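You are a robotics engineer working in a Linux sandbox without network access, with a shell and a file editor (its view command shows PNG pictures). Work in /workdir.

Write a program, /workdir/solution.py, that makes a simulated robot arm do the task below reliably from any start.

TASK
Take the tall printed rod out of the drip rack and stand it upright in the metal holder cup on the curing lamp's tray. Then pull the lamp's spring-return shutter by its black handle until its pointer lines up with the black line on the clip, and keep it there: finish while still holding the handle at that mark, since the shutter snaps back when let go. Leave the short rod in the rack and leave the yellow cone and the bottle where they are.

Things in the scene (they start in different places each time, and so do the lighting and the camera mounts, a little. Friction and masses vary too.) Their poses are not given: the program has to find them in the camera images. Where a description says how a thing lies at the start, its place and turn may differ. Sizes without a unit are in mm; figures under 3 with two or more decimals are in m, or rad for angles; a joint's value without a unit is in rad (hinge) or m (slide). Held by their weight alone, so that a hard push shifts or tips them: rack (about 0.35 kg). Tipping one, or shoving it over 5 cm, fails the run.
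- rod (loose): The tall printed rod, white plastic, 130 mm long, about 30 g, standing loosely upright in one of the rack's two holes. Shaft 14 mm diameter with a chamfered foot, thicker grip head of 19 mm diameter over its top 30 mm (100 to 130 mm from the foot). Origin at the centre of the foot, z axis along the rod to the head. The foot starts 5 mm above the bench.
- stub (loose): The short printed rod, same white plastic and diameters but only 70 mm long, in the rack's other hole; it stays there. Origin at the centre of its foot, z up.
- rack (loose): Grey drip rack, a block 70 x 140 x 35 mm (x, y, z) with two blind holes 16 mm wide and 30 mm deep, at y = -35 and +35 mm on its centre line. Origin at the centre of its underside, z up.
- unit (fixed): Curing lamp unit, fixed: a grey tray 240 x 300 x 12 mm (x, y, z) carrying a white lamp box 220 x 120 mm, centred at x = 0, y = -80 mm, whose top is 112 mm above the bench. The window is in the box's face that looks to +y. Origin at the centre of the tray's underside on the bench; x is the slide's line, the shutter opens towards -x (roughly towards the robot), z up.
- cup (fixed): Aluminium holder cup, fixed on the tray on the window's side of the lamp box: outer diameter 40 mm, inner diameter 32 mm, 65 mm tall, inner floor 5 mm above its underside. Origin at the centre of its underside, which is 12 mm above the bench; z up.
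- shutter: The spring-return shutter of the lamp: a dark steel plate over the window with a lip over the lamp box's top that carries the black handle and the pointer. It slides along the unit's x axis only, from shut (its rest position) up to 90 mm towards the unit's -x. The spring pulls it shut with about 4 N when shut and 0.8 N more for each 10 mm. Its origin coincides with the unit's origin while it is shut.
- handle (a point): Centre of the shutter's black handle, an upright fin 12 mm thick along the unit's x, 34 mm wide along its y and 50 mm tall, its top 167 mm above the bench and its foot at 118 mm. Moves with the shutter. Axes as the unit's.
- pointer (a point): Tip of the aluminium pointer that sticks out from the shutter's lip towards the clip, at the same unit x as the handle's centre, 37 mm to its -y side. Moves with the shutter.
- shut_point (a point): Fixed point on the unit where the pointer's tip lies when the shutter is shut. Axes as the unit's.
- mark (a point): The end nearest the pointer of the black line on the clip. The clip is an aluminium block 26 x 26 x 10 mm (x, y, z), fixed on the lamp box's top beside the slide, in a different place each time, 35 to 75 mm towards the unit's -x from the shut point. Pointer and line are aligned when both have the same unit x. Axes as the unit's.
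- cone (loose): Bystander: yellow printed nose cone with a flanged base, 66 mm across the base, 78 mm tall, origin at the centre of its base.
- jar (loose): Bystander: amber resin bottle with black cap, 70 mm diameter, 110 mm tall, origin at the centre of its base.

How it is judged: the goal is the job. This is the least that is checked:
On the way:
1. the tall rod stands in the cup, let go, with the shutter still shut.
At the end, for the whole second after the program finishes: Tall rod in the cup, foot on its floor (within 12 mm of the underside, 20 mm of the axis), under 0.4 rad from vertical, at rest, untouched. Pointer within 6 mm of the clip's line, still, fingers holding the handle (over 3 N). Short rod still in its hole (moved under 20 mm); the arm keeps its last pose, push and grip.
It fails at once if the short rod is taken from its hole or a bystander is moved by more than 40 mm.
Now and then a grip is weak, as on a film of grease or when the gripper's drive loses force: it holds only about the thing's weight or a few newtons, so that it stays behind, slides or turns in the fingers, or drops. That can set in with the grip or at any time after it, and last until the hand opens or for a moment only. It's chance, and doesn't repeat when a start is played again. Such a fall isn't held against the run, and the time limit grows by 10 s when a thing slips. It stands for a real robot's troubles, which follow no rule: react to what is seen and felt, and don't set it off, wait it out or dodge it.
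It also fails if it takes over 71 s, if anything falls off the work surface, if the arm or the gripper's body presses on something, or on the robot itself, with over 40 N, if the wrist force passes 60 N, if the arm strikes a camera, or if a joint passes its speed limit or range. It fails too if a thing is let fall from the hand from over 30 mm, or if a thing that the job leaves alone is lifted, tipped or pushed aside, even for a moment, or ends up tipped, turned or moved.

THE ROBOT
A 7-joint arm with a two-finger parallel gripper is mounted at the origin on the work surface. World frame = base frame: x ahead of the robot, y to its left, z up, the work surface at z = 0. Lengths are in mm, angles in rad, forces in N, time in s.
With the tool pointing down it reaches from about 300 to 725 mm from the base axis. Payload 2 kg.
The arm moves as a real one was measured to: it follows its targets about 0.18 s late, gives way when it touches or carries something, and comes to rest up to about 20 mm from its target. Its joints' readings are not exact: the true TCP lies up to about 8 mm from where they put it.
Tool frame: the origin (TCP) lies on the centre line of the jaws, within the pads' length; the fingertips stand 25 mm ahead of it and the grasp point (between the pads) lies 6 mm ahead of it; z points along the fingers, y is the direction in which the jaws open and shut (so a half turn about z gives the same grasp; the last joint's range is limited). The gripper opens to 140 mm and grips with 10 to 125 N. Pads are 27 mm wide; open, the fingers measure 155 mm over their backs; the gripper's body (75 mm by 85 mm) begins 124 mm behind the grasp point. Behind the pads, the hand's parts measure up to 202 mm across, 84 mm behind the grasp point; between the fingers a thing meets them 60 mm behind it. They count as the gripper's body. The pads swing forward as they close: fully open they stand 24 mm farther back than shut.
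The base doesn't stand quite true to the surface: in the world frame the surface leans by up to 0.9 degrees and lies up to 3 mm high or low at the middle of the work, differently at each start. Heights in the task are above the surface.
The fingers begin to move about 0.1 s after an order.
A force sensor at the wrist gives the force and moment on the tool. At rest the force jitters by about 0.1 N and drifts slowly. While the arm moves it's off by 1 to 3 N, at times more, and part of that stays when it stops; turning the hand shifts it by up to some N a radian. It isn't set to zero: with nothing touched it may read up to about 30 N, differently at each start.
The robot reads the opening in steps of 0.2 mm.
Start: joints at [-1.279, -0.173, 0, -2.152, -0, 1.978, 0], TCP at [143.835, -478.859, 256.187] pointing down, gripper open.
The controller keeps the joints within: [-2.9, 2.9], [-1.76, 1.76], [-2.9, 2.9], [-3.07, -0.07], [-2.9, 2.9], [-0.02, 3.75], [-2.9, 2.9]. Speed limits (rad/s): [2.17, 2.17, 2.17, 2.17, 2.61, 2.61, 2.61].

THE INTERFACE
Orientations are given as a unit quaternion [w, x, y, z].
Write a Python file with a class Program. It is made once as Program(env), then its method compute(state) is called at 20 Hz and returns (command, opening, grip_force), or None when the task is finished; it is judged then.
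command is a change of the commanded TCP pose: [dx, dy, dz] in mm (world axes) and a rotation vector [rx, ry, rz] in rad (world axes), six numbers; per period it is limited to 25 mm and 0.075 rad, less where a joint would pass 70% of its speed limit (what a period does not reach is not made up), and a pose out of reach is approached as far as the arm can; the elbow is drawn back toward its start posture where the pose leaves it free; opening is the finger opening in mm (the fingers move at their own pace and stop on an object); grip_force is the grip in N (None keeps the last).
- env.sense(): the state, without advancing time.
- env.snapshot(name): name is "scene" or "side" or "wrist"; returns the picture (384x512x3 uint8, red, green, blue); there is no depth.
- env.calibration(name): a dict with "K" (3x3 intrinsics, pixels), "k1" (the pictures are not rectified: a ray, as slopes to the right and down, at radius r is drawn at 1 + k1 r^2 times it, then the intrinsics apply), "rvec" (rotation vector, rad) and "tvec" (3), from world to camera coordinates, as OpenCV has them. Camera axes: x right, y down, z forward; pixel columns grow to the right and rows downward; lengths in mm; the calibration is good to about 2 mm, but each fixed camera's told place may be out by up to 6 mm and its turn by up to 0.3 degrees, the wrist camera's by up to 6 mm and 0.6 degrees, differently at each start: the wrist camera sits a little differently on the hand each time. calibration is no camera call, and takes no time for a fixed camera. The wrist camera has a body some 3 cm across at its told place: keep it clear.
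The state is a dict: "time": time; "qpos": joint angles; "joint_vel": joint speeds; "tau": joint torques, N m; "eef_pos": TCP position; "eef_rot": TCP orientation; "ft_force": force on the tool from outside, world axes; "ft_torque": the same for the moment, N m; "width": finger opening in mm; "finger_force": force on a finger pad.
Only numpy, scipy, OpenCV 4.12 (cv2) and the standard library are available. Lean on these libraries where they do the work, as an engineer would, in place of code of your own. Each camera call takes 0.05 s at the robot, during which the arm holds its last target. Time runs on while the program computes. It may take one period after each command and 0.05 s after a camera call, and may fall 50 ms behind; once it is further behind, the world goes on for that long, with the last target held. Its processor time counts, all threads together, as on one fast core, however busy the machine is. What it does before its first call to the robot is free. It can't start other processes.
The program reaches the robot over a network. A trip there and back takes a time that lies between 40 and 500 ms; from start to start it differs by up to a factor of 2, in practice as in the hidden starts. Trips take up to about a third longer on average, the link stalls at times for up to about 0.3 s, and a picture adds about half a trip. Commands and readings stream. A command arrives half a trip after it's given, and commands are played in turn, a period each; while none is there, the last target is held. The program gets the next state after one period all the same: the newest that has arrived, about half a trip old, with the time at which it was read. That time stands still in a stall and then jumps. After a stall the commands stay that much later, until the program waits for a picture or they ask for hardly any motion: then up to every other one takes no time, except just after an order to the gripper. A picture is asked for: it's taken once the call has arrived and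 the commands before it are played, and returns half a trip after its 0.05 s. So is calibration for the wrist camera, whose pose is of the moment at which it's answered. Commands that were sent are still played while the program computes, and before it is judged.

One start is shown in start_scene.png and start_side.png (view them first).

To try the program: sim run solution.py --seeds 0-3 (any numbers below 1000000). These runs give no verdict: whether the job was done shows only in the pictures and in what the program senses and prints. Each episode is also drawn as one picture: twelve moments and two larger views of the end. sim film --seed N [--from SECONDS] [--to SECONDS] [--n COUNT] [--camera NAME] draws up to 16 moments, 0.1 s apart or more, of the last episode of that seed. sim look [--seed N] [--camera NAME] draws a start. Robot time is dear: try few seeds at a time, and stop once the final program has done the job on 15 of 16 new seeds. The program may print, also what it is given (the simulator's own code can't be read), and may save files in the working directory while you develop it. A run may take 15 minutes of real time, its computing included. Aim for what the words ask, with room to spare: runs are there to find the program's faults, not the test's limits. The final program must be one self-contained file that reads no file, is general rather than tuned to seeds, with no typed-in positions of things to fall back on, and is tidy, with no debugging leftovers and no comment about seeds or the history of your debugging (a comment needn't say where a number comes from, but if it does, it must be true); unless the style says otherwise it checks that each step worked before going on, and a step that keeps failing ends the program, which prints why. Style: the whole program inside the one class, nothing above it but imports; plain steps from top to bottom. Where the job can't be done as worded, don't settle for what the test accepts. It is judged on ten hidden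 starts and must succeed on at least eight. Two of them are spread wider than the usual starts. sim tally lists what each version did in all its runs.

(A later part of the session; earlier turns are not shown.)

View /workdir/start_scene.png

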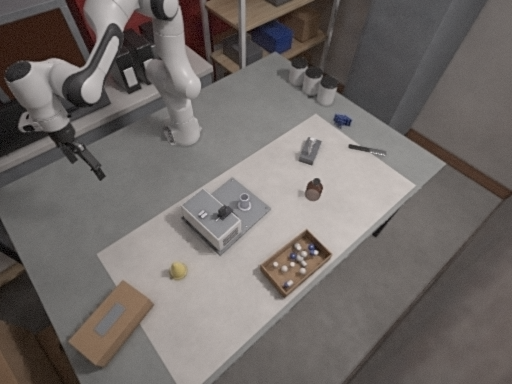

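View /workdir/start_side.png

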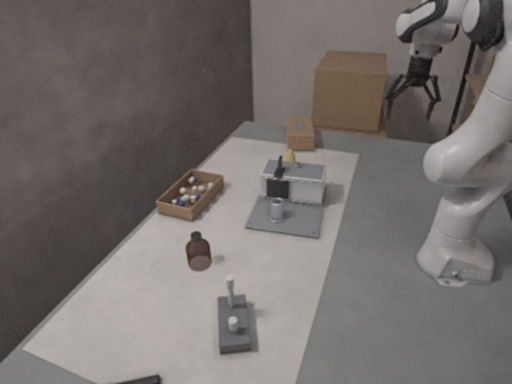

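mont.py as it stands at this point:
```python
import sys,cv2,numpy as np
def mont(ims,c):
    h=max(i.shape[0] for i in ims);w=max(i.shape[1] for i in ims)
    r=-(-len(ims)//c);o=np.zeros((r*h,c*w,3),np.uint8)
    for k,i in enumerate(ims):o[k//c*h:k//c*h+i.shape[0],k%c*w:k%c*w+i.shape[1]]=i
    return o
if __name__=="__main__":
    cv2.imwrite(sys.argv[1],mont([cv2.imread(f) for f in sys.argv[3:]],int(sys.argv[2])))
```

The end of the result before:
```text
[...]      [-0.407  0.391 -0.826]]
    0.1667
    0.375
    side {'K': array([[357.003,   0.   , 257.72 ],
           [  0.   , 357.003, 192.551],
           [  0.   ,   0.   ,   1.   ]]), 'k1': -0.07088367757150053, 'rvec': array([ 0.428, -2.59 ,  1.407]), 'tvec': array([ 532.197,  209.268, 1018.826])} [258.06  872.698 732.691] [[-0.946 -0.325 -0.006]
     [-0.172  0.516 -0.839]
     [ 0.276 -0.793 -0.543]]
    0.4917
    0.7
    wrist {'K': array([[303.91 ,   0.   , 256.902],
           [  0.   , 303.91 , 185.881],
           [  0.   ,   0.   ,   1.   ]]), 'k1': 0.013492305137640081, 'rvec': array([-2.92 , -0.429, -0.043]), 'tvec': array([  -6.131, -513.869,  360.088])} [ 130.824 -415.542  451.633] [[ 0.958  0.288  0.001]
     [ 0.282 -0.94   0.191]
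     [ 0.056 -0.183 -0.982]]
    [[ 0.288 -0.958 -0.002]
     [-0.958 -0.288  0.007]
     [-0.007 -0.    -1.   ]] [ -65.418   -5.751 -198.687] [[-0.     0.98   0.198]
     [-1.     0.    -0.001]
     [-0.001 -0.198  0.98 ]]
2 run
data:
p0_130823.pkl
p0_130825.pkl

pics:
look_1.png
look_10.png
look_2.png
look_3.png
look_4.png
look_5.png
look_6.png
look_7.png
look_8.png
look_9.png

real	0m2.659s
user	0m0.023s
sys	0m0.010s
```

```bash
cd /workdir; rm data/*; cat > probe1.py <<'E'
import numpy as np, cv2, pickle, time
from scipy.spatial.transform import Rotation as R
class Program:
    def __init__(s,env):
        s.env=env; s.g=s.run(); s.log=[]; s.d={}; s.op=140
    def compute(s,st):
        s.st=st
        c=next(s.g,None)
        if c is None: return None
        s.log.append((st,s.p.copy(),s.r.as_quat(),s.op))
        return c,s.op,40
    def snap(s,n,key):
        im=s.env.snapshot(n); s.d[key]=(im,s.env.calibration(n),s.env.sense())
    def move(s,p,yaw,T,hold=1.0):
        p0=s.p.copy(); r0=s.r; r1=R.from_euler('xz',[np.pi,yaw]); rv=(r1*r0.inv()).as_rotvec(); n=int(T*20)
        for i in range(1,n+1):
            u=i/n; u=u**3*(10-15*u+6*u*u)
            q=p0+u*(np.array(p)-p0); r=R.from_rotvec(rv*u)*r0
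            c=np.r_[q-s.p,(r*s.r.inv()).as_rotvec()]; s.p=q; s.r=r
            yield c
        for i in range(int(hold*20)): yield np.zeros(6)
        print(s.st['time'],s.p,s.st['eef_pos']-s.p,np.degrees((R.from_quat(s.st['eef_rot'],scalar_first=True)*s.r.inv()).as_rotvec()),s.st['ft_force'],s.st['width'])
    def run(s):
        np.set_printoptions(precision=2,suppress=True)
        s.p=s.st['eef_pos'].copy(); s.r=R.from_quat(s.st['eef_rot'],scalar_first=True)
        for n in ("scene","side","wrist"): s.snap(n,n)
        yield from s.move([480,0,330],1.57,3); s.snap('wrist','a')
        yield from s.move([480,20,230],1.57,1.2); s.snap('wrist','b')
        s.op=50
        yield from s.move([480,120,230],1.57,1.2); s.snap('wrist','c')
        yield from s.move([400,350,260],1.57,2); s.snap('wrist','d')
        s.op=19
        yield from s.move([420,320,200],0.6,1.5); s.snap('wrist','e')
        s.op=0
        for d in ([3,0,0],[3,0,0],[-3,0,0],[-3,0,0],[0,3,0],[0,3,0],[0,-3,0],[0,-3,0],[0,0,3],[0,0,3],[0,0,-3],[0,0,-3]):
            yield from s.move(s.p+d,0.6,0.2,0.6)
        s.snap('wrist','f')
        s.d['log']=s.log
        pickle.dump(s.d,open('data/p1_%d.pkl'%int(abs(s.d['scene'][1]['tvec'][0])*1000),'wb'))
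E
time sim run probe1.py --seeds 0-1; ls data pics
cat > v.py <<'E'
import pickle,glob,cv2
from mont import mont
ims=[]
for f in sorted(glob.glob('data/p1*')):
    d=pickle.load(open(f,'rb'))
    ims+=[d[k][0][...,::-1] for k in 'abcdef']
cv2.imwrite('m.png',mont(ims,3))
E
python3 v.py
```

View /workdir/m.png

```text
seed 0: ran (27.23 s)
  peaks (forces smoothed over 0.04 s; joint_speed as a share of its limit): {'wrist_N': 0.84, 'joint_speed': 0.42}
  printed:
    4.6333 [480.   0. 330.] [ 1.88  1.74 -4.54] [ 0.99 -0.56 -9.61] [ 1.61  2.99 -7.16] 139.93800000000002
    7.1167 [480.  20. 230.] [-2.49  1.19 -0.27] [ 1.15  1.4  -8.23] [ 1.49  2.97 -6.97] 139.93800000000002
    9.6083 [480. 120. 230.] [-7.79 -1.65 -2.2 ] [ 0.75  1.14 -8.21] [ 1.78  2.64 -6.93] 49.965999999999994
    12.9 [400. 350. 260.] [-0.04  0.89 -3.73] [ 1.52  0.02 -8.2 ] [ 1.64  3.05 -7.02] 49.965999999999994
    15.7 [420. 320. 200.] [-2.02 -1.09  1.11] [ 0.15  0.98 -8.23] [ 1.07  3.5  -6.92] 18.924
    16.7917 [423. 320. 200.] [-3.52 -2.21  0.99] [ 0.19  0.92 -8.37] [ 1.17  3.55 -7.23] 0.0
    17.6 [426. 320. 200.] [-4.92 -3.19 -0.16] [ 0.18  0.88 -8.5 ] [ 1.1   3.39 -7.3 ] 0.0
    18.4 [423. 320. 200.] [-3.   -1.77 -0.16] [ 0.19  0.89 -8.3 ] [ 1.4   3.52 -7.04] 0.0
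    19.1917 [420. 320. 200.] [-1.1  -0.3  -0.15] [ 0.2   0.89 -8.24] [ 1.21  3.48 -6.98] 0.0
    20.0 [420. 323. 200.] [-2.58 -1.36 -0.14] [ 0.2   0.9  -8.25] [ 1.36  3.55 -6.99] 0.0
    20.8 [420. 326. 200.] [-4.02 -2.54 -0.15] [ 0.19  0.9  -8.25] [ 1.38  3.39 -6.95] 0.0
    21.5917 [420. 323. 200.] [-2.5  -1.48 -0.13] [ 0.17  0.88 -8.47] [ 1.21  3.59 -7.06] 0.0
    22.3917 [420. 320. 200.] [-1.11 -0.31 -0.14] [ 0.15  0.85 -8.67] [ 1.15  3.57 -7.08] 0.0
    23.1917 [420. 320. 203.] [-1.19 -0.2  -3.15] [ 0.15  0.86 -8.66] [ 1.22  3.59 -6.92] 0.0
    24.0 [420. 320. 206.] [-1.19 -0.14 -6.03] [ 0.16  0.85 -8.65] [ 1.08  3.58 -7.11] 0.0
    24.7917 [420. 320. 203.] [-1.16 -0.19 -3.04] [ 0.16  0.85 -8.66] [ 1.16  3.5  -7.06] 0.0
    25.6 [420. 320. 200.] [-1.13 -0.24 -0.04] [ 0.16  0.85 -8.66] [ 1.11  3.49 -7.05] 0.0
seed 1: ran (27.53 s)
  peaks (forces smoothed over 0.04 s; joint_speed as a share of its limit): {'wrist_N': 0.81, 'joint_speed': 0.42}
  printed:
    4.7083 [480.   0. 330.] [ 1.89  1.76 -4.55] [ 0.99 -0.56 -9.62] [ 0.21 -3.33 -1.97] 139.93800000000002
    7.2417 [480.  20. 230.] [-2.48  1.19 -0.28] [ 1.15  1.4  -8.23] [ 0.39 -3.   -1.84] 139.93800000000002
    9.775 [480. 120. 230.] [-7.79 -1.65 -2.22] [ 0.75  1.14 -8.21] [ 0.14 -3.08 -1.59] 49.965999999999994
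    13.1 [400. 350. 260.] [-0.02  0.92 -3.74] [ 1.52  0.02 -8.2 ] [ 0.24 -3.1  -1.66] 49.965999999999994
    15.925 [420. 320. 200.] [-2.01 -1.08  1.09] [ 0.15  0.99 -8.23] [ 0.58 -3.01 -2.02] 18.924
    17.0583 [423. 320. 200.] [-3.5  -2.2   0.98] [ 0.19  0.92 -8.38] [ 0.51 -3.22 -1.67] 0.0
    17.8583 [426. 320. 200.] [-4.89 -3.2  -0.17] [ 0.18  0.88 -8.5 ] [ 0.87 -2.91 -1.74] 0.0
    18.6583 [423. 320. 200.] [-2.98 -1.74 -0.16] [ 0.19  0.89 -8.3 ] [ 0.7  -3.22 -1.79] 0.0
    19.4583 [420. 320. 200.] [-1.1  -0.28 -0.15] [ 0.2   0.9  -8.24] [ 0.94 -3.34 -1.8 ] 0.0
    20.2583 [420. 323. 200.] [-2.59 -1.32 -0.16] [ 0.2   0.9  -8.25] [ 0.71 -3.17 -1.79] 0.0
    21.0583 [420. 326. 200.] [-4.03 -2.48 -0.16] [ 0.19  0.9  -8.24] [ 0.67 -3.33 -1.75] 0.0
    21.8583 [420. 323. 200.] [-2.5  -1.47 -0.16] [ 0.17  0.88 -8.47] [ 0.65 -3.02 -1.57] 0.0
    22.6583 [420. 320. 200.] [-1.09 -0.3  -0.15] [ 0.15  0.86 -8.67] [ 0.69 -3.08 -1.66] 0.0
    23.4583 [420. 320. 203.] [-1.18 -0.17 -3.15] [ 0.15  0.86 -8.66] [ 0.63 -2.97 -1.74] 0.0
    24.2583 [420. 320. 206.] [-1.18 -0.11 -6.01] [ 0.16  0.85 -8.65] [ 0.69 -3.01 -1.8 ] 0.0
    25.0583 [420. 320. 203.] [-1.14 -0.16 -3.  ] [ 0.16  0.84 -8.66] [ 0.64 -2.94 -1.87] 0.0
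    25.8583 [420. 320. 200.] [-1.1  -0.21 -0.  ] [ 0.16  0.84 -8.66] [ 0.65 -3.02 -1.85] 0.0
seed 0 drawn, picture: /workdir/pics/film_4_0.png
seed 1 drawn, picture: /workdir/pics/film_4_1.png
2 run
data:
p1_352687.pkl
p1_371720.pkl

pics:
film_4_0.png
film_4_1.png
look_1.png
look_10.png
look_2.png
look_3.png
look_4.png
look_5.png
look_6.png
look_7.png
look_8.png
look_9.png

real	0m15.283s
user	0m0.016s
sys	0m0.013s
```

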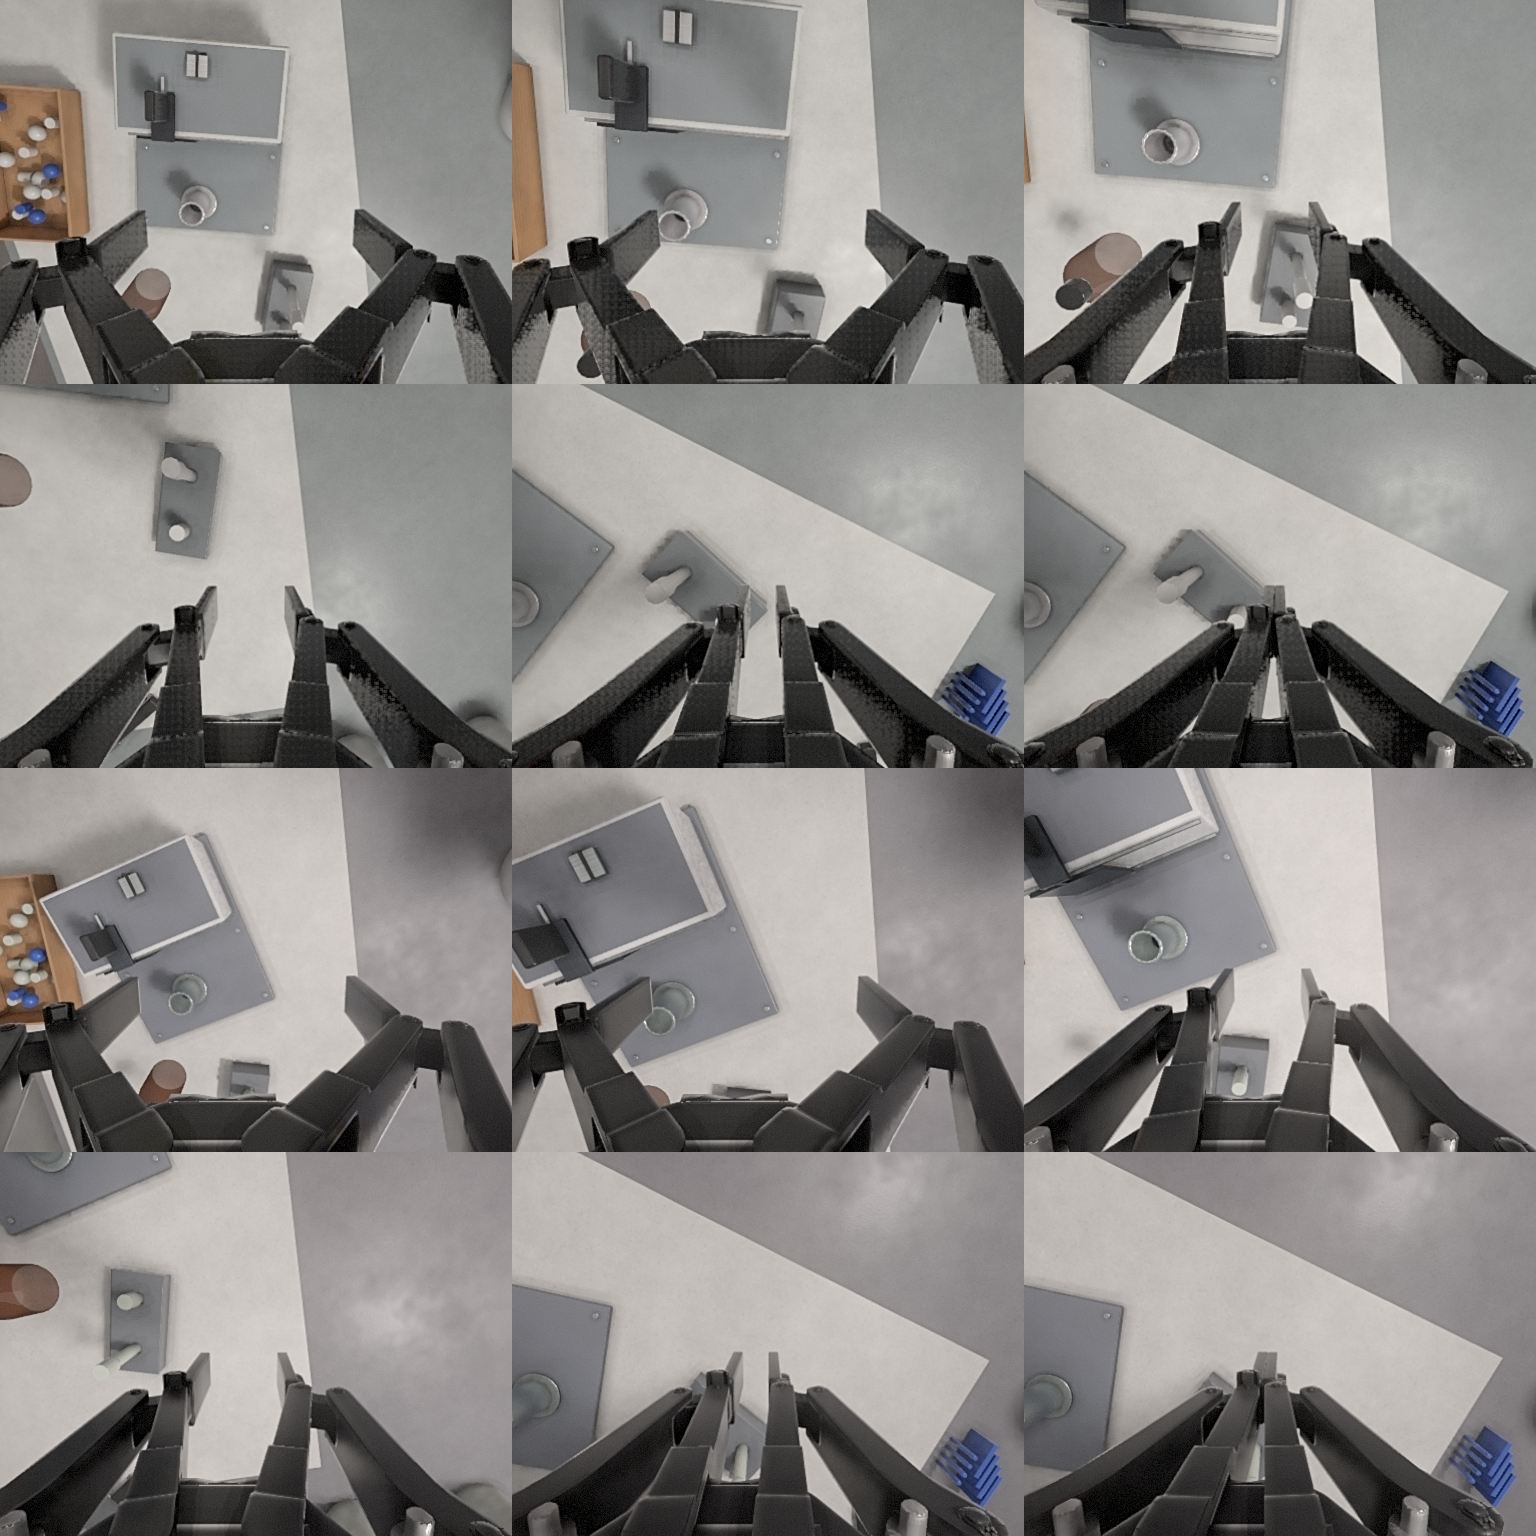

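```bash
cd /workdir; python3 -c "import matplotlib; print(matplotlib.__version__)"; cat > v.py <<'E'
import pickle,glob,cv2,numpy as np
from mont import mont
from scipy.spatial.transform import Rotation as R
np.set_printoptions(precision=2,suppress=True,linewidth=200)
fs=sorted(glob.glob('data/p1*'))
D=[pickle.load(open(f,'rb')) for f in fs]
def crop(im,x,y,w=160,h=120,s=4): return cv2.resize(im[y:y+h,x:x+w,::-1],None,fx=s,fy=s,interpolation=cv2.INTER_CUBIC)
ims=[crop(D[0]['b'][0],50,15),crop(D[0]['c'][0],90,90),crop(D[0]['d'][0],110,55),crop(D[0]['d'][0],170,180),crop(D[1]['a'][0],40,90),crop(D[1]['d'][0],60,110),crop(D[0]['side'][0],200,130),crop(D[0]['scene'][0],190,125),crop(D[0]['side'][0],200,220)]
cv2.imwrite('m.png',mont(ims,3))
for st,p,q,op in D[0]['log'][::2][:135]:
    print('%.2f'%st['time'],p,st['eef_pos']-p,np.degrees((R.from_quat(st['eef_rot'],scalar_first=True)*R.from_quat(q).inv()).as_rotvec()),st['ft_force'],round(st['width'],1),st['finger_force'])
E
python3 v.py
```

View /workdir/m.png

```text
0.00 [ 143.74 -478.45  252.48] [-0.02 -0.02 -0.  ] [-0.    0.   -0.01] [ 2.21  4.21 -7.06] 139.9 0.0
0.72 [ 144.11 -477.92  252.57] [-0.4  -0.56 -0.1 ] [-0.    0.   -0.19] [ 2.22  4.11 -7.11] 139.9 0.0
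0.83 [ 145.43 -476.04  252.87] [-1.72 -2.44 -0.4 ] [-0.    0.   -0.83] [ 2.19  4.18 -7.  ] 139.9 0.0
0.93 [ 148.17 -472.14  253.5 ] [-4.45 -6.33 -1.04] [-0.    0.01 -2.16] [ 2.16  4.29 -7.17] 139.9 0.0
1.03 [ 152.67 -465.74  254.54] [ -8.91 -12.73  -2.06] [-0.    0.02 -4.34] [ 2.15  4.27 -6.9 ] 139.9 0.0
1.12 [ 159.16 -456.5   256.04] [-14.78 -21.79  -3.56] [-0.01  0.04 -7.3 ] [ 1.74  4.35 -7.12] 139.9 0.0
1.23 [ 167.77 -444.25  258.02] [-20.66 -33.06  -5.69] [ -0.     0.08 -10.35] [ 1.71  4.14 -7.14] 139.9 0.0
1.32 [ 178.53 -428.94  260.5 ] [-27.09 -45.84  -8.62] [  0.04   0.14 -13.79] [ 0.95  3.84 -7.44] 139.9 0.0
1.43 [ 191.39 -410.65  263.47] [-33.12 -58.52 -11.71] [  0.05   0.23 -17.16] [ 1.76  3.25 -8.6 ] 139.9 0.0
1.52 [ 206.21 -389.56  266.88] [-38.87 -70.81 -14.15] [ -0.06   0.28 -20.47] [ 0.95  4.31 -6.98] 139.9 0.0
1.62 [ 222.8  -365.95  270.71] [-44.3  -82.   -15.79] [ -0.24   0.34 -23.59] [ 1.79  4.57 -6.04] 139.9 0.0
1.73 [ 240.93 -340.16  274.89] [-47.97 -89.27 -16.38] [ -0.28   0.42 -25.92] [ 2.63  4.65 -7.13] 139.9 0.0
1.82 [ 260.28 -312.62  279.35] [-52.91 -97.7  -17.04] [ -0.25   0.42 -28.98] [ 1.43  4.01 -7.02] 139.9 0.0
1.93 [ 280.54 -283.79  284.02] [ -55.69 -102.69  -17.1 ] [ -0.19   0.39 -31.08] [ 3.13  4.22 -6.94] 139.9 0.0
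2.03 [ 301.36 -254.18  288.82] [ -55.94 -103.53  -16.63] [ -0.13   0.34 -32.21] [ 3.12  4.44 -6.73] 139.9 0.0
2.13 [ 322.36 -224.29  293.66] [ -56.88 -104.65  -16.48] [ -0.12   0.29 -33.92] [ 0.53  3.92 -5.93] 139.9 0.0
2.23 [ 343.18 -194.68  298.46] [ -58.79 -106.56  -16.66] [ -0.14   0.22 -36.19] [ 0.41  3.24 -6.37] 139.9 0.0
2.33 [ 363.44 -165.85  303.13] [ -58.21 -104.31  -16.27] [ -0.19   0.11 -37.45] [ 1.68  5.76 -5.97] 139.9 0.0
2.42 [ 382.8  -138.31  307.59] [ -56.87 -100.5   -15.91] [ -0.26  -0.05 -38.27] [ 1.7   4.07 -8.12] 139.9 0.0
2.53 [ 400.92 -112.52  311.77] [-53.92 -92.44 -16.93] [ -0.34  -0.29 -37.78] [-1.86  3.37 -6.64] 139.9 0.0
2.62 [417.51 -88.91 315.6 ] [-54.15 -88.18 -18.58] [ -0.43  -0.44 -37.97] [ 2.15  3.18 -7.4 ] 139.9 0.0
2.73 [432.34 -67.82 319.01] [-51.11 -78.14 -17.51] [ -0.57  -0.74 -35.88] [ 2.57  5.22 -9.37] 139.9 0.0
2.83 [445.19 -49.53 321.98] [-48.11 -69.98 -15.17] [ -0.66  -1.05 -33.64] [ 1.61  5.16 -6.97] 139.9 0.0
2.93 [455.95 -34.22 324.46] [-43.43 -61.07 -12.71] [ -0.61  -1.27 -30.84] [ 1.43  4.53 -6.56] 139.9 0.0
3.02 [464.56 -21.97 326.44] [-38.54 -53.07 -11.13] [ -0.41  -1.34 -28.31] [ 1.05  1.95 -4.44] 139.9 0.0
3.13 [471.05 -12.73 327.94] [-30.46 -41.05  -9.66] [ -0.06  -1.29 -24.5 ] [ 1.27  3.74 -6.99] 139.9 0.0
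3.23 [475.55  -6.33 328.97] [-23.24 -30.66  -8.8 ] [  0.32  -1.16 -21.28] [ 2.33  2.71 -7.51] 139.9 0.0
3.33 [478.29  -2.43 329.61] [-16.24 -20.64  -8.02] [  0.71  -1.   -18.22] [ 2.19  2.62 -7.76] 139.9 0.0
3.42 [479.61  -0.55 329.91] [-10.49 -12.77  -7.31] [  0.93  -0.87 -15.7 ] [ 1.14  3.26 -6.39] 139.9 0.0
3.52 [479.98  -0.02 330.  ] [-5.09 -5.79 -6.59] [  0.99  -0.76 -13.35] [ 2.36  3.2  -7.75] 139.9 0.0
3.62 [480.   0. 330.] [-1.2  -0.88 -6.05] [  0.95  -0.68 -11.68] [ 1.35  2.9  -7.97] 139.9 0.0
3.73 [480.   0. 330.] [ 1.07  1.89 -5.73] [  0.91  -0.62 -10.72] [ 1.18  3.08 -7.14] 139.9 0.0
3.83 [480.   0. 330.] [ 2.05  2.74 -5.45] [  0.9   -0.58 -10.29] [ 1.83  2.86 -7.12] 139.9 0.0
3.93 [480.   0. 330.] [ 2.26  2.44 -5.19] [  0.92  -0.56 -10.14] [ 1.34  2.94 -7.5 ] 139.9 0.0
4.03 [480.   0. 330.] [ 2.17  2.01 -4.97] [  0.93  -0.57 -10.09] [ 1.35  3.01 -7.12] 139.9 0.0
4.13 [480.   0. 330.] [ 2.04  1.75 -4.73] [  0.94  -0.57 -10.02] [ 1.55  2.42 -7.04] 139.9 0.0
4.23 [480.   0. 330.] [ 1.99  1.75 -4.56] [ 0.95 -0.58 -9.93] [ 1.59  2.78 -7.1 ] 139.9 0.0
4.33 [480.   0. 330.] [ 1.96  1.79 -4.49] [ 0.96 -0.58 -9.84] [ 1.44  2.91 -7.17] 139.9 0.0
4.42 [480.   0. 330.] [ 1.93  1.81 -4.49] [ 0.97 -0.58 -9.76] [ 1.41  2.93 -7.21] 139.9 0.0
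4.53 [480.   0. 330.] [ 1.9   1.79 -4.53] [ 0.98 -0.57 -9.68] [ 1.52  3.03 -7.41] 139.9 0.0
4.63 [480.     0.01 329.93] [ 1.88  1.72 -4.47] [ 0.99 -0.56 -9.61] [ 1.61  2.99 -7.16] 139.9 0.0
5.02 [480.     0.32 328.39] [ 1.81  1.43 -2.97] [ 1.03 -0.54 -9.43] [ 1.46  2.81 -7.18] 139.9 0.0
5.12 [480.     1.29 323.55] [1.82 0.45 1.87] [ 1.03 -0.54 -9.42] [ 1.42  2.87 -7.24] 139.9 0.0
5.22 [480.     3.04 314.78] [ 1.8  -1.33 10.6 ] [ 1.02 -0.54 -9.39] [ 1.54  2.67 -7.06] 139.9 0.0
5.33 [480.     5.5  302.48] [ 1.77 -3.53 22.43] [ 1.04 -0.48 -9.31] [ 1.47  2.78 -7.28] 139.9 0.0
5.42 [480.     8.44 287.78] [ 1.71 -5.73 35.61] [ 1.08 -0.29 -9.19] [ 1.39  3.04 -7.12] 139.9 0.0
5.53 [480.    11.56 272.22] [ 0.12 -7.1  45.92] [ 1.13  0.32 -8.98] [ 1.33  2.48 -5.48] 139.9 0.0
5.62 [480.    14.5  257.52] [-0.66 -8.06 51.88] [ 1.17  0.71 -8.76] [ 1.08  3.27 -6.01] 139.9 0.0
5.72 [480.    16.96 245.22] [-0.16 -7.66 49.2 ] [ 1.2   0.85 -8.46] [ 2.43  1.82 -5.81] 139.9 0.0
5.82 [480.    18.71 236.45] [ 0.03 -6.58 43.03] [ 1.22  0.95 -8.33] [ 1.83  1.98 -6.58] 139.9 0.0
5.92 [480.    19.68 231.61] [-0.24 -4.43 31.6 ] [ 1.2   1.08 -8.27] [ 2.22  2.48 -6.62] 139.9 0.0
6.02 [480.    19.99 230.07] [-0.86 -1.95 18.96] [ 1.17  1.22 -8.23] [ 1.55  3.23 -7.18] 139.9 0.0
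6.12 [480.  20. 230.] [-1.6   0.08  8.38] [ 1.15  1.34 -8.21] [ 1.29  3.27 -7.63] 139.9 0.0
6.22 [480.  20. 230.] [-2.33  1.28  1.6 ] [ 1.13  1.44 -8.2 ] [ 1.13  2.33 -7.55] 139.9 0.0
6.32 [480.  20. 230.] [-2.73  1.58 -0.54] [ 1.13  1.48 -8.2 ] [ 1.35  2.77 -7.37] 139.9 0.0
6.42 [480.  20. 230.] [-2.65  1.48 -0.63] [ 1.15  1.45 -8.21] [ 1.43  2.89 -7.33] 139.9 0.0
6.52 [480.  20. 230.] [-2.53  1.29 -0.55] [ 1.16  1.43 -8.22] [ 1.37  2.75 -7.05] 139.9 0.0
6.62 [480.  20. 230.] [-2.49  1.15 -0.48] [ 1.16  1.42 -8.23] [ 1.38  2.92 -6.93] 139.9 0.0
6.72 [480.  20. 230.] [-2.49  1.15 -0.44] [ 1.16  1.42 -8.23] [ 1.48  2.84 -7.02] 139.9 0.0
6.82 [480.  20. 230.] [-2.49  1.16 -0.39] [ 1.16  1.41 -8.23] [ 1.62  2.97 -7.09] 139.9 0.0
6.92 [480.  20. 230.] [-2.49  1.2  -0.34] [ 1.15  1.41 -8.23] [ 1.39  2.92 -6.98] 139.9 0.0
7.03 [480.  20. 230.] [-2.49  1.2  -0.31] [ 1.15  1.41 -8.23] [ 1.58  2.97 -7.05] 139.9 0.0
7.12 [480.    20.07 230.  ] [-2.49  1.12 -0.27] [ 1.15  1.4  -8.23] [ 1.49  2.97 -6.97] 139.9 0.0
7.52 [480.    21.61 230.  ] [-2.5  -0.41 -0.18] [ 1.14  1.4  -8.23] [ 1.58  2.92 -7.06] 139.9 0.0
7.61 [480.    26.45 230.  ] [-2.48 -5.26 -0.16] [ 1.14  1.39 -8.23] [ 1.6   2.99 -7.07] 139.9 0.0
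7.72 [480.    35.22 230.  ] [ -2.46 -13.94  -0.16] [ 1.14  1.39 -8.24] [ 1.75  2.94 -7.42] 115.5 0.0
7.81 [480.    47.52 230.  ] [ -2.51 -25.24  -0.16] [ 1.15  1.39 -8.27] [ 1.89  2.68 -7.51] 92.6 0.0
7.91 [480.    62.22 230.  ] [ -2.67 -36.62  -0.15] [ 1.14  1.4  -8.31] [ 1.48  3.04 -6.68] 67.7 0.0
8.02 [480.    77.78 230.  ] [ -2.98 -44.85  -0.11] [ 1.12  1.39 -8.36] [ 1.29  1.57 -7.36] 50.1 0.0
8.11 [480.    92.48 230.  ] [ -3.41 -50.04  -0.07] [ 1.06  1.36 -8.39] [ 1.45  1.96 -6.41] 50.0 0.0
8.21 [480.   104.78 230.  ] [ -4.24 -48.82  -0.1 ] [ 0.91  1.28 -8.38] [ 0.31  3.28 -6.51] 50.0 0.0
8.31 [480.   113.55 230.  ] [ -5.46 -42.19  -0.47] [ 0.73  1.18 -8.33] [ 1.53  2.34 -7.13] 50.0 0.0
8.42 [480.   118.39 230.  ] [ -7.12 -30.68  -1.31] [ 0.55  1.08 -8.25] [ 1.09  3.   -6.59] 50.0 0.0
8.52 [480.   119.93 230.  ] [ -8.39 -19.43  -1.91] [ 0.45  1.04 -8.19] [ 0.82  4.23 -7.13] 50.0 0.0
8.61 [480. 120. 230.] [ -8.87 -10.83  -2.1 ] [ 0.41  1.03 -8.15] [ 1.38  2.69 -7.95] 50.0 0.0
8.71 [480. 120. 230.] [-8.73 -5.17 -2.12] [ 0.43  1.03 -8.13] [ 1.52  2.79 -6.52] 50.0 0.0
8.82 [480. 120. 230.] [-8.22 -2.83 -2.22] [ 0.45  1.05 -8.12] [ 1.5   3.23 -7.46] 50.0 0.0
8.91 [480. 120. 230.] [-7.86 -2.57 -2.37] [ 0.46  1.06 -8.13] [ 1.52  2.7  -7.02] 50.0 0.0
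9.02 [480. 120. 230.] [-7.65 -2.68 -2.49] [ 0.48  1.08 -8.15] [ 1.53  2.77 -6.98] 50.0 0.0
9.12 [480. 120. 230.] [-7.59 -2.7  -2.46] [ 0.52  1.09 -8.17] [ 1.4   2.57 -7.17] 50.0 0.0
9.21 [480. 120. 230.] [-7.62 -2.58 -2.41] [ 0.57  1.1  -8.18] [ 1.27  2.48 -7.26] 50.0 0.0
9.32 [480. 120. 230.] [-7.66 -2.3  -2.33] [ 0.62  1.11 -8.19] [ 1.51  2.71 -7.13] 50.0 0.0
9.42 [480. 120. 230.] [-7.72 -2.05 -2.28] [ 0.67  1.12 -8.2 ] [ 1.57  2.77 -7.06] 50.0 0.0
9.51 [480. 120. 230.] [-7.76 -1.84 -2.23] [ 0.71  1.12 -8.2 ] [ 1.52  2.84 -7.19] 50.0 0.0
9.61 [479.99 120.03 230.  ] [-7.78 -1.69 -2.2 ] [ 0.75  1.14 -8.21] [ 1.78  2.64 -6.93] 50.0 0.0
10.00 [479.7  120.86 230.11] [-7.62 -2.05 -2.34] [ 0.86  1.17 -8.24] [ 1.64  2.63 -7.05] 50.0 0.0
10.11 [478.72 123.69 230.48] [-6.64 -4.86 -2.7 ] [ 0.86  1.17 -8.24] [ 1.42  2.67 -6.97] 50.0 0.0
10.21 [476.76 129.32 231.22] [ -4.71 -10.39  -3.44] [ 0.87  1.18 -8.25] [ 1.43  2.67 -7.13] 50.0 0.0
10.30 [473.69 138.15 232.37] [ -1.79 -18.62  -4.58] [ 0.89  1.19 -8.26] [ 1.68  2.21 -6.88] 50.0 0.0
10.41 [469.47 150.27 233.95] [  1.87 -28.36  -6.09] [ 0.9   1.19 -8.29] [ 1.15  2.65 -6.87] 50.0 0.0
10.51 [464.19 165.47 235.93] [  6.11 -38.84  -7.86] [ 0.89  1.17 -8.33] [ 1.86  1.74 -6.85] 50.0 0.0
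10.61 [457.98 183.3  238.26] [ 10.63 -49.01  -9.72] [ 0.89  1.13 -8.36] [ 1.9   1.36 -7.22] 50.0 0.0
10.71 [451.08 203.14 240.84] [ 15.08 -57.88 -11.48] [ 0.86  1.04 -8.39] [ 2.16  1.32 -6.3 ] 50.0 0.0
10.81 [443.74 224.24 243.6 ] [ 18.96 -64.42 -13.  ] [ 0.78  0.87 -8.38] [ 1.13  0.87 -7.04] 50.0 0.0
10.90 [436.26 245.76 246.4 ] [ 22.28 -69.77 -14.19] [ 0.69  0.65 -8.34] [ 2.75  1.52 -7.42] 50.0 0.0
11.00 [428.92 266.86 249.16] [ 24.07 -71.01 -14.55] [ 0.63  0.33 -8.29] [ 2.06  2.18 -7.73] 50.0 0.0
11.11 [422.02 286.7  251.74] [ 23.96 -67.92 -13.83] [ 0.62 -0.1  -8.25] [ 1.93  1.58 -7.81] 50.0 0.0
11.20 [415.81 304.53 254.07] [ 23.54 -65.99 -12.86] [ 0.67 -0.48 -8.21] [ 0.23  4.06 -7.85] 50.0 0.0
11.31 [410.53 319.73 256.05] [ 20.23 -58.47 -10.97] [ 0.72 -0.72 -8.18] [ 1.13  1.73 -6.51] 50.0 0.0
11.40 [406.31 331.85 257.63] [ 17.43 -52.29  -9.6 ] [ 0.78 -0.8  -8.17] [ 1.52  2.37 -7.67] 50.0 0.0
11.51 [403.24 340.68 258.78] [ 13.11 -41.26  -7.9 ] [ 0.9  -0.79 -8.17] [ 1.55  3.02 -8.46] 50.0 0.0
11.61 [401.28 346.31 259.52] [  9.34 -30.94  -6.68] [ 1.03 -0.7  -8.17] [ 0.72  2.68 -6.86] 50.0 0.0
11.71 [400.3  349.14 259.89] [  5.85 -20.69  -5.65] [ 1.16 -0.56 -8.18] [ 1.04  2.88 -6.58] 50.0 0.0
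11.80 [400.01 349.97 260.  ] [  3.2  -12.34  -4.89] [ 1.27 -0.41 -8.18] [ 1.11  3.24 -6.68] 50.0 0.0
11.90 [400. 350. 260.] [ 1.12 -5.31 -4.36] [ 1.36 -0.27 -8.18] [ 1.87  2.84 -7.12] 50.0 0.0
12.00 [400. 350. 260.] [-0.04 -0.95 -4.14] [ 1.41 -0.17 -8.17] [ 1.67  2.74 -7.38] 50.0 0.0
12.10 [400. 350. 260.] [-0.49  1.09 -4.12] [ 1.44 -0.09 -8.16] [ 1.47  3.02 -7.32] 50.0 0.0
12.21 [400. 350. 260.] [-0.34  1.41 -4.12] [ 1.47 -0.03 -8.17] [ 1.48  2.73 -6.92] 50.0 0.0
12.31 [400. 350. 260.] [-0.02  1.05 -4.04] [ 1.49  0.   -8.22] [ 1.54  2.82 -7.04] 50.0 0.0
12.41 [400. 350. 260.] [ 0.17  0.75 -3.95] [ 1.5   0.01 -8.23] [ 1.31  2.97 -7.17] 50.0 0.0
12.51 [400. 350. 260.] [ 0.18  0.69 -3.87] [ 1.51  0.02 -8.22] [ 1.55  3.08 -7.19] 50.0 0.0
12.60 [400. 350. 260.] [ 0.1   0.76 -3.8 ] [ 1.51  0.02 -8.21] [ 1.75  2.97 -6.97] 50.0 0.0
12.71 [400. 350. 260.] [ 0.03  0.85 -3.74] [ 1.51  0.01 -8.21] [ 1.58  2.87 -7.04] 50.0 0.0
12.80 [400. 350. 260.] [-0.03  0.89 -3.73] [ 1.51  0.02 -8.2 ] [ 1.55  3.03 -7.02] 50.0 0.0
12.90 [400.01 349.99 259.98] [-0.04  0.9  -3.71] [ 1.52  0.02 -8.18] [ 1.64  3.05 -7.02] 50.0 0.0
13.31 [400.17 349.74 259.49] [-0.27  1.18 -3.26] [ 1.52  0.03 -7.72] [ 1.66  2.89 -7.09] 50.0 0.0
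13.41 [400.71 348.94 257.87] [-0.79  1.98 -1.64] [ 1.52  0.   -6.23] [ 1.6   2.79 -7.14] 49.1 0.0
13.50 [401.73 347.4  254.8 ] [-1.77  3.46  1.43] [ 1.52 -0.03 -3.45] [ 1.46  2.96 -7.15] 27.7 0.0
13.60 [403.26 345.11 250.22] [-3.15  5.55  5.85] [ 1.5  -0.07  0.32] [ 1.42  2.94 -7.31] 19.1 0.0
13.71 [405.23 342.15 244.3 ] [-4.68  7.84 11.1 ] [ 1.45 -0.07  4.29] [ 1.01  2.9  -7.04] 18.9 0.0
13.80 [407.53 338.71 237.41] [-6.23 10.13 16.69] [ 1.34 -0.02  8.31] [ 0.78  2.04 -6.16] 18.9 0.0
13.90 [410. 335. 230.] [-7.45 11.79 21.63] [ 1.17  0.14 11.36] [ 0.62  2.4  -6.53] 18.9 0.0
14.00 [412.47 331.29 222.59] [-8.7  12.24 25.04] [ 0.9   0.47 13.19] [ 0.95  3.88 -5.39] 18.9 0.0
14.10 [414.77 327.85 215.7 ] [-9.7  11.73 26.13] [ 0.64  0.8  13.6 ] [ 0.86  3.82 -5.23] 18.9 0.0
14.20 [416.74 324.89 209.78] [-9.33 11.2  24.83] [ 0.52  0.86 12.53] [ 1.25  3.59 -6.77] 18.9 0.0
14.31 [418.27 322.6  205.2 ] [-8.33  9.77 20.87] [0.41 0.87 9.56] [ 1.05  3.97 -6.45] 18.9 0.0
14.40 [419.29 321.06 202.13] [-7.45  8.27 17.01] [0.32 0.87 6.62] [ 1.82  2.09 -7.5 ] 18.9 0.0
14.50 [419.83 320.26 200.51] [-6.18  6.05 12.01] [0.24 0.89 2.53] [ 1.7   4.11 -6.61] 18.9 0.0
14.60 [419.99 320.01 200.02] [-4.88  3.71  7.31] [ 0.17  0.91 -1.52] [ 1.18  3.81 -7.15] 18.9 0.0
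14.70 [420. 320. 200.] [-3.82  1.75  3.72] [ 0.12  0.94 -4.74] [ 1.36  3.49 -7.62] 18.9 0.0
14.80 [420. 320. 200.] [-3.1   0.39  1.73] [ 0.11  0.96 -6.7 ] [ 1.19  3.41 -6.87] 18.9 0.0
14.90 [420. 320. 200.] [-2.64 -0.48  1.06] [ 0.1   0.97 -7.64] [ 0.89  3.22 -7.23] 18.9 0.0
15.01 [420. 320. 200.] [-2.19 -0.95  1.06] [ 0.11  0.96 -8.02] [ 0.96  3.45 -7.1 ] 18.9 0.0
15.11 [420. 320. 200.] [-1.91 -1.25  1.07] [ 0.12  0.96 -8.15] [ 1.17  3.75 -6.94] 18.9 0.0
15.21 [420. 320. 200.] [-1.82 -1.37  1.08] [ 0.12  0.96 -8.2 ] [ 1.04  3.49 -7.01] 18.9 0.0
Traceback (most recent call last):
  File "<string>", line 1, in <module>
    import matplotlib; print(matplotlib.__version__)
    ^^^^^^^^^^^^^^^^^
ModuleNotFoundError: No module named 'matplotlib'
```

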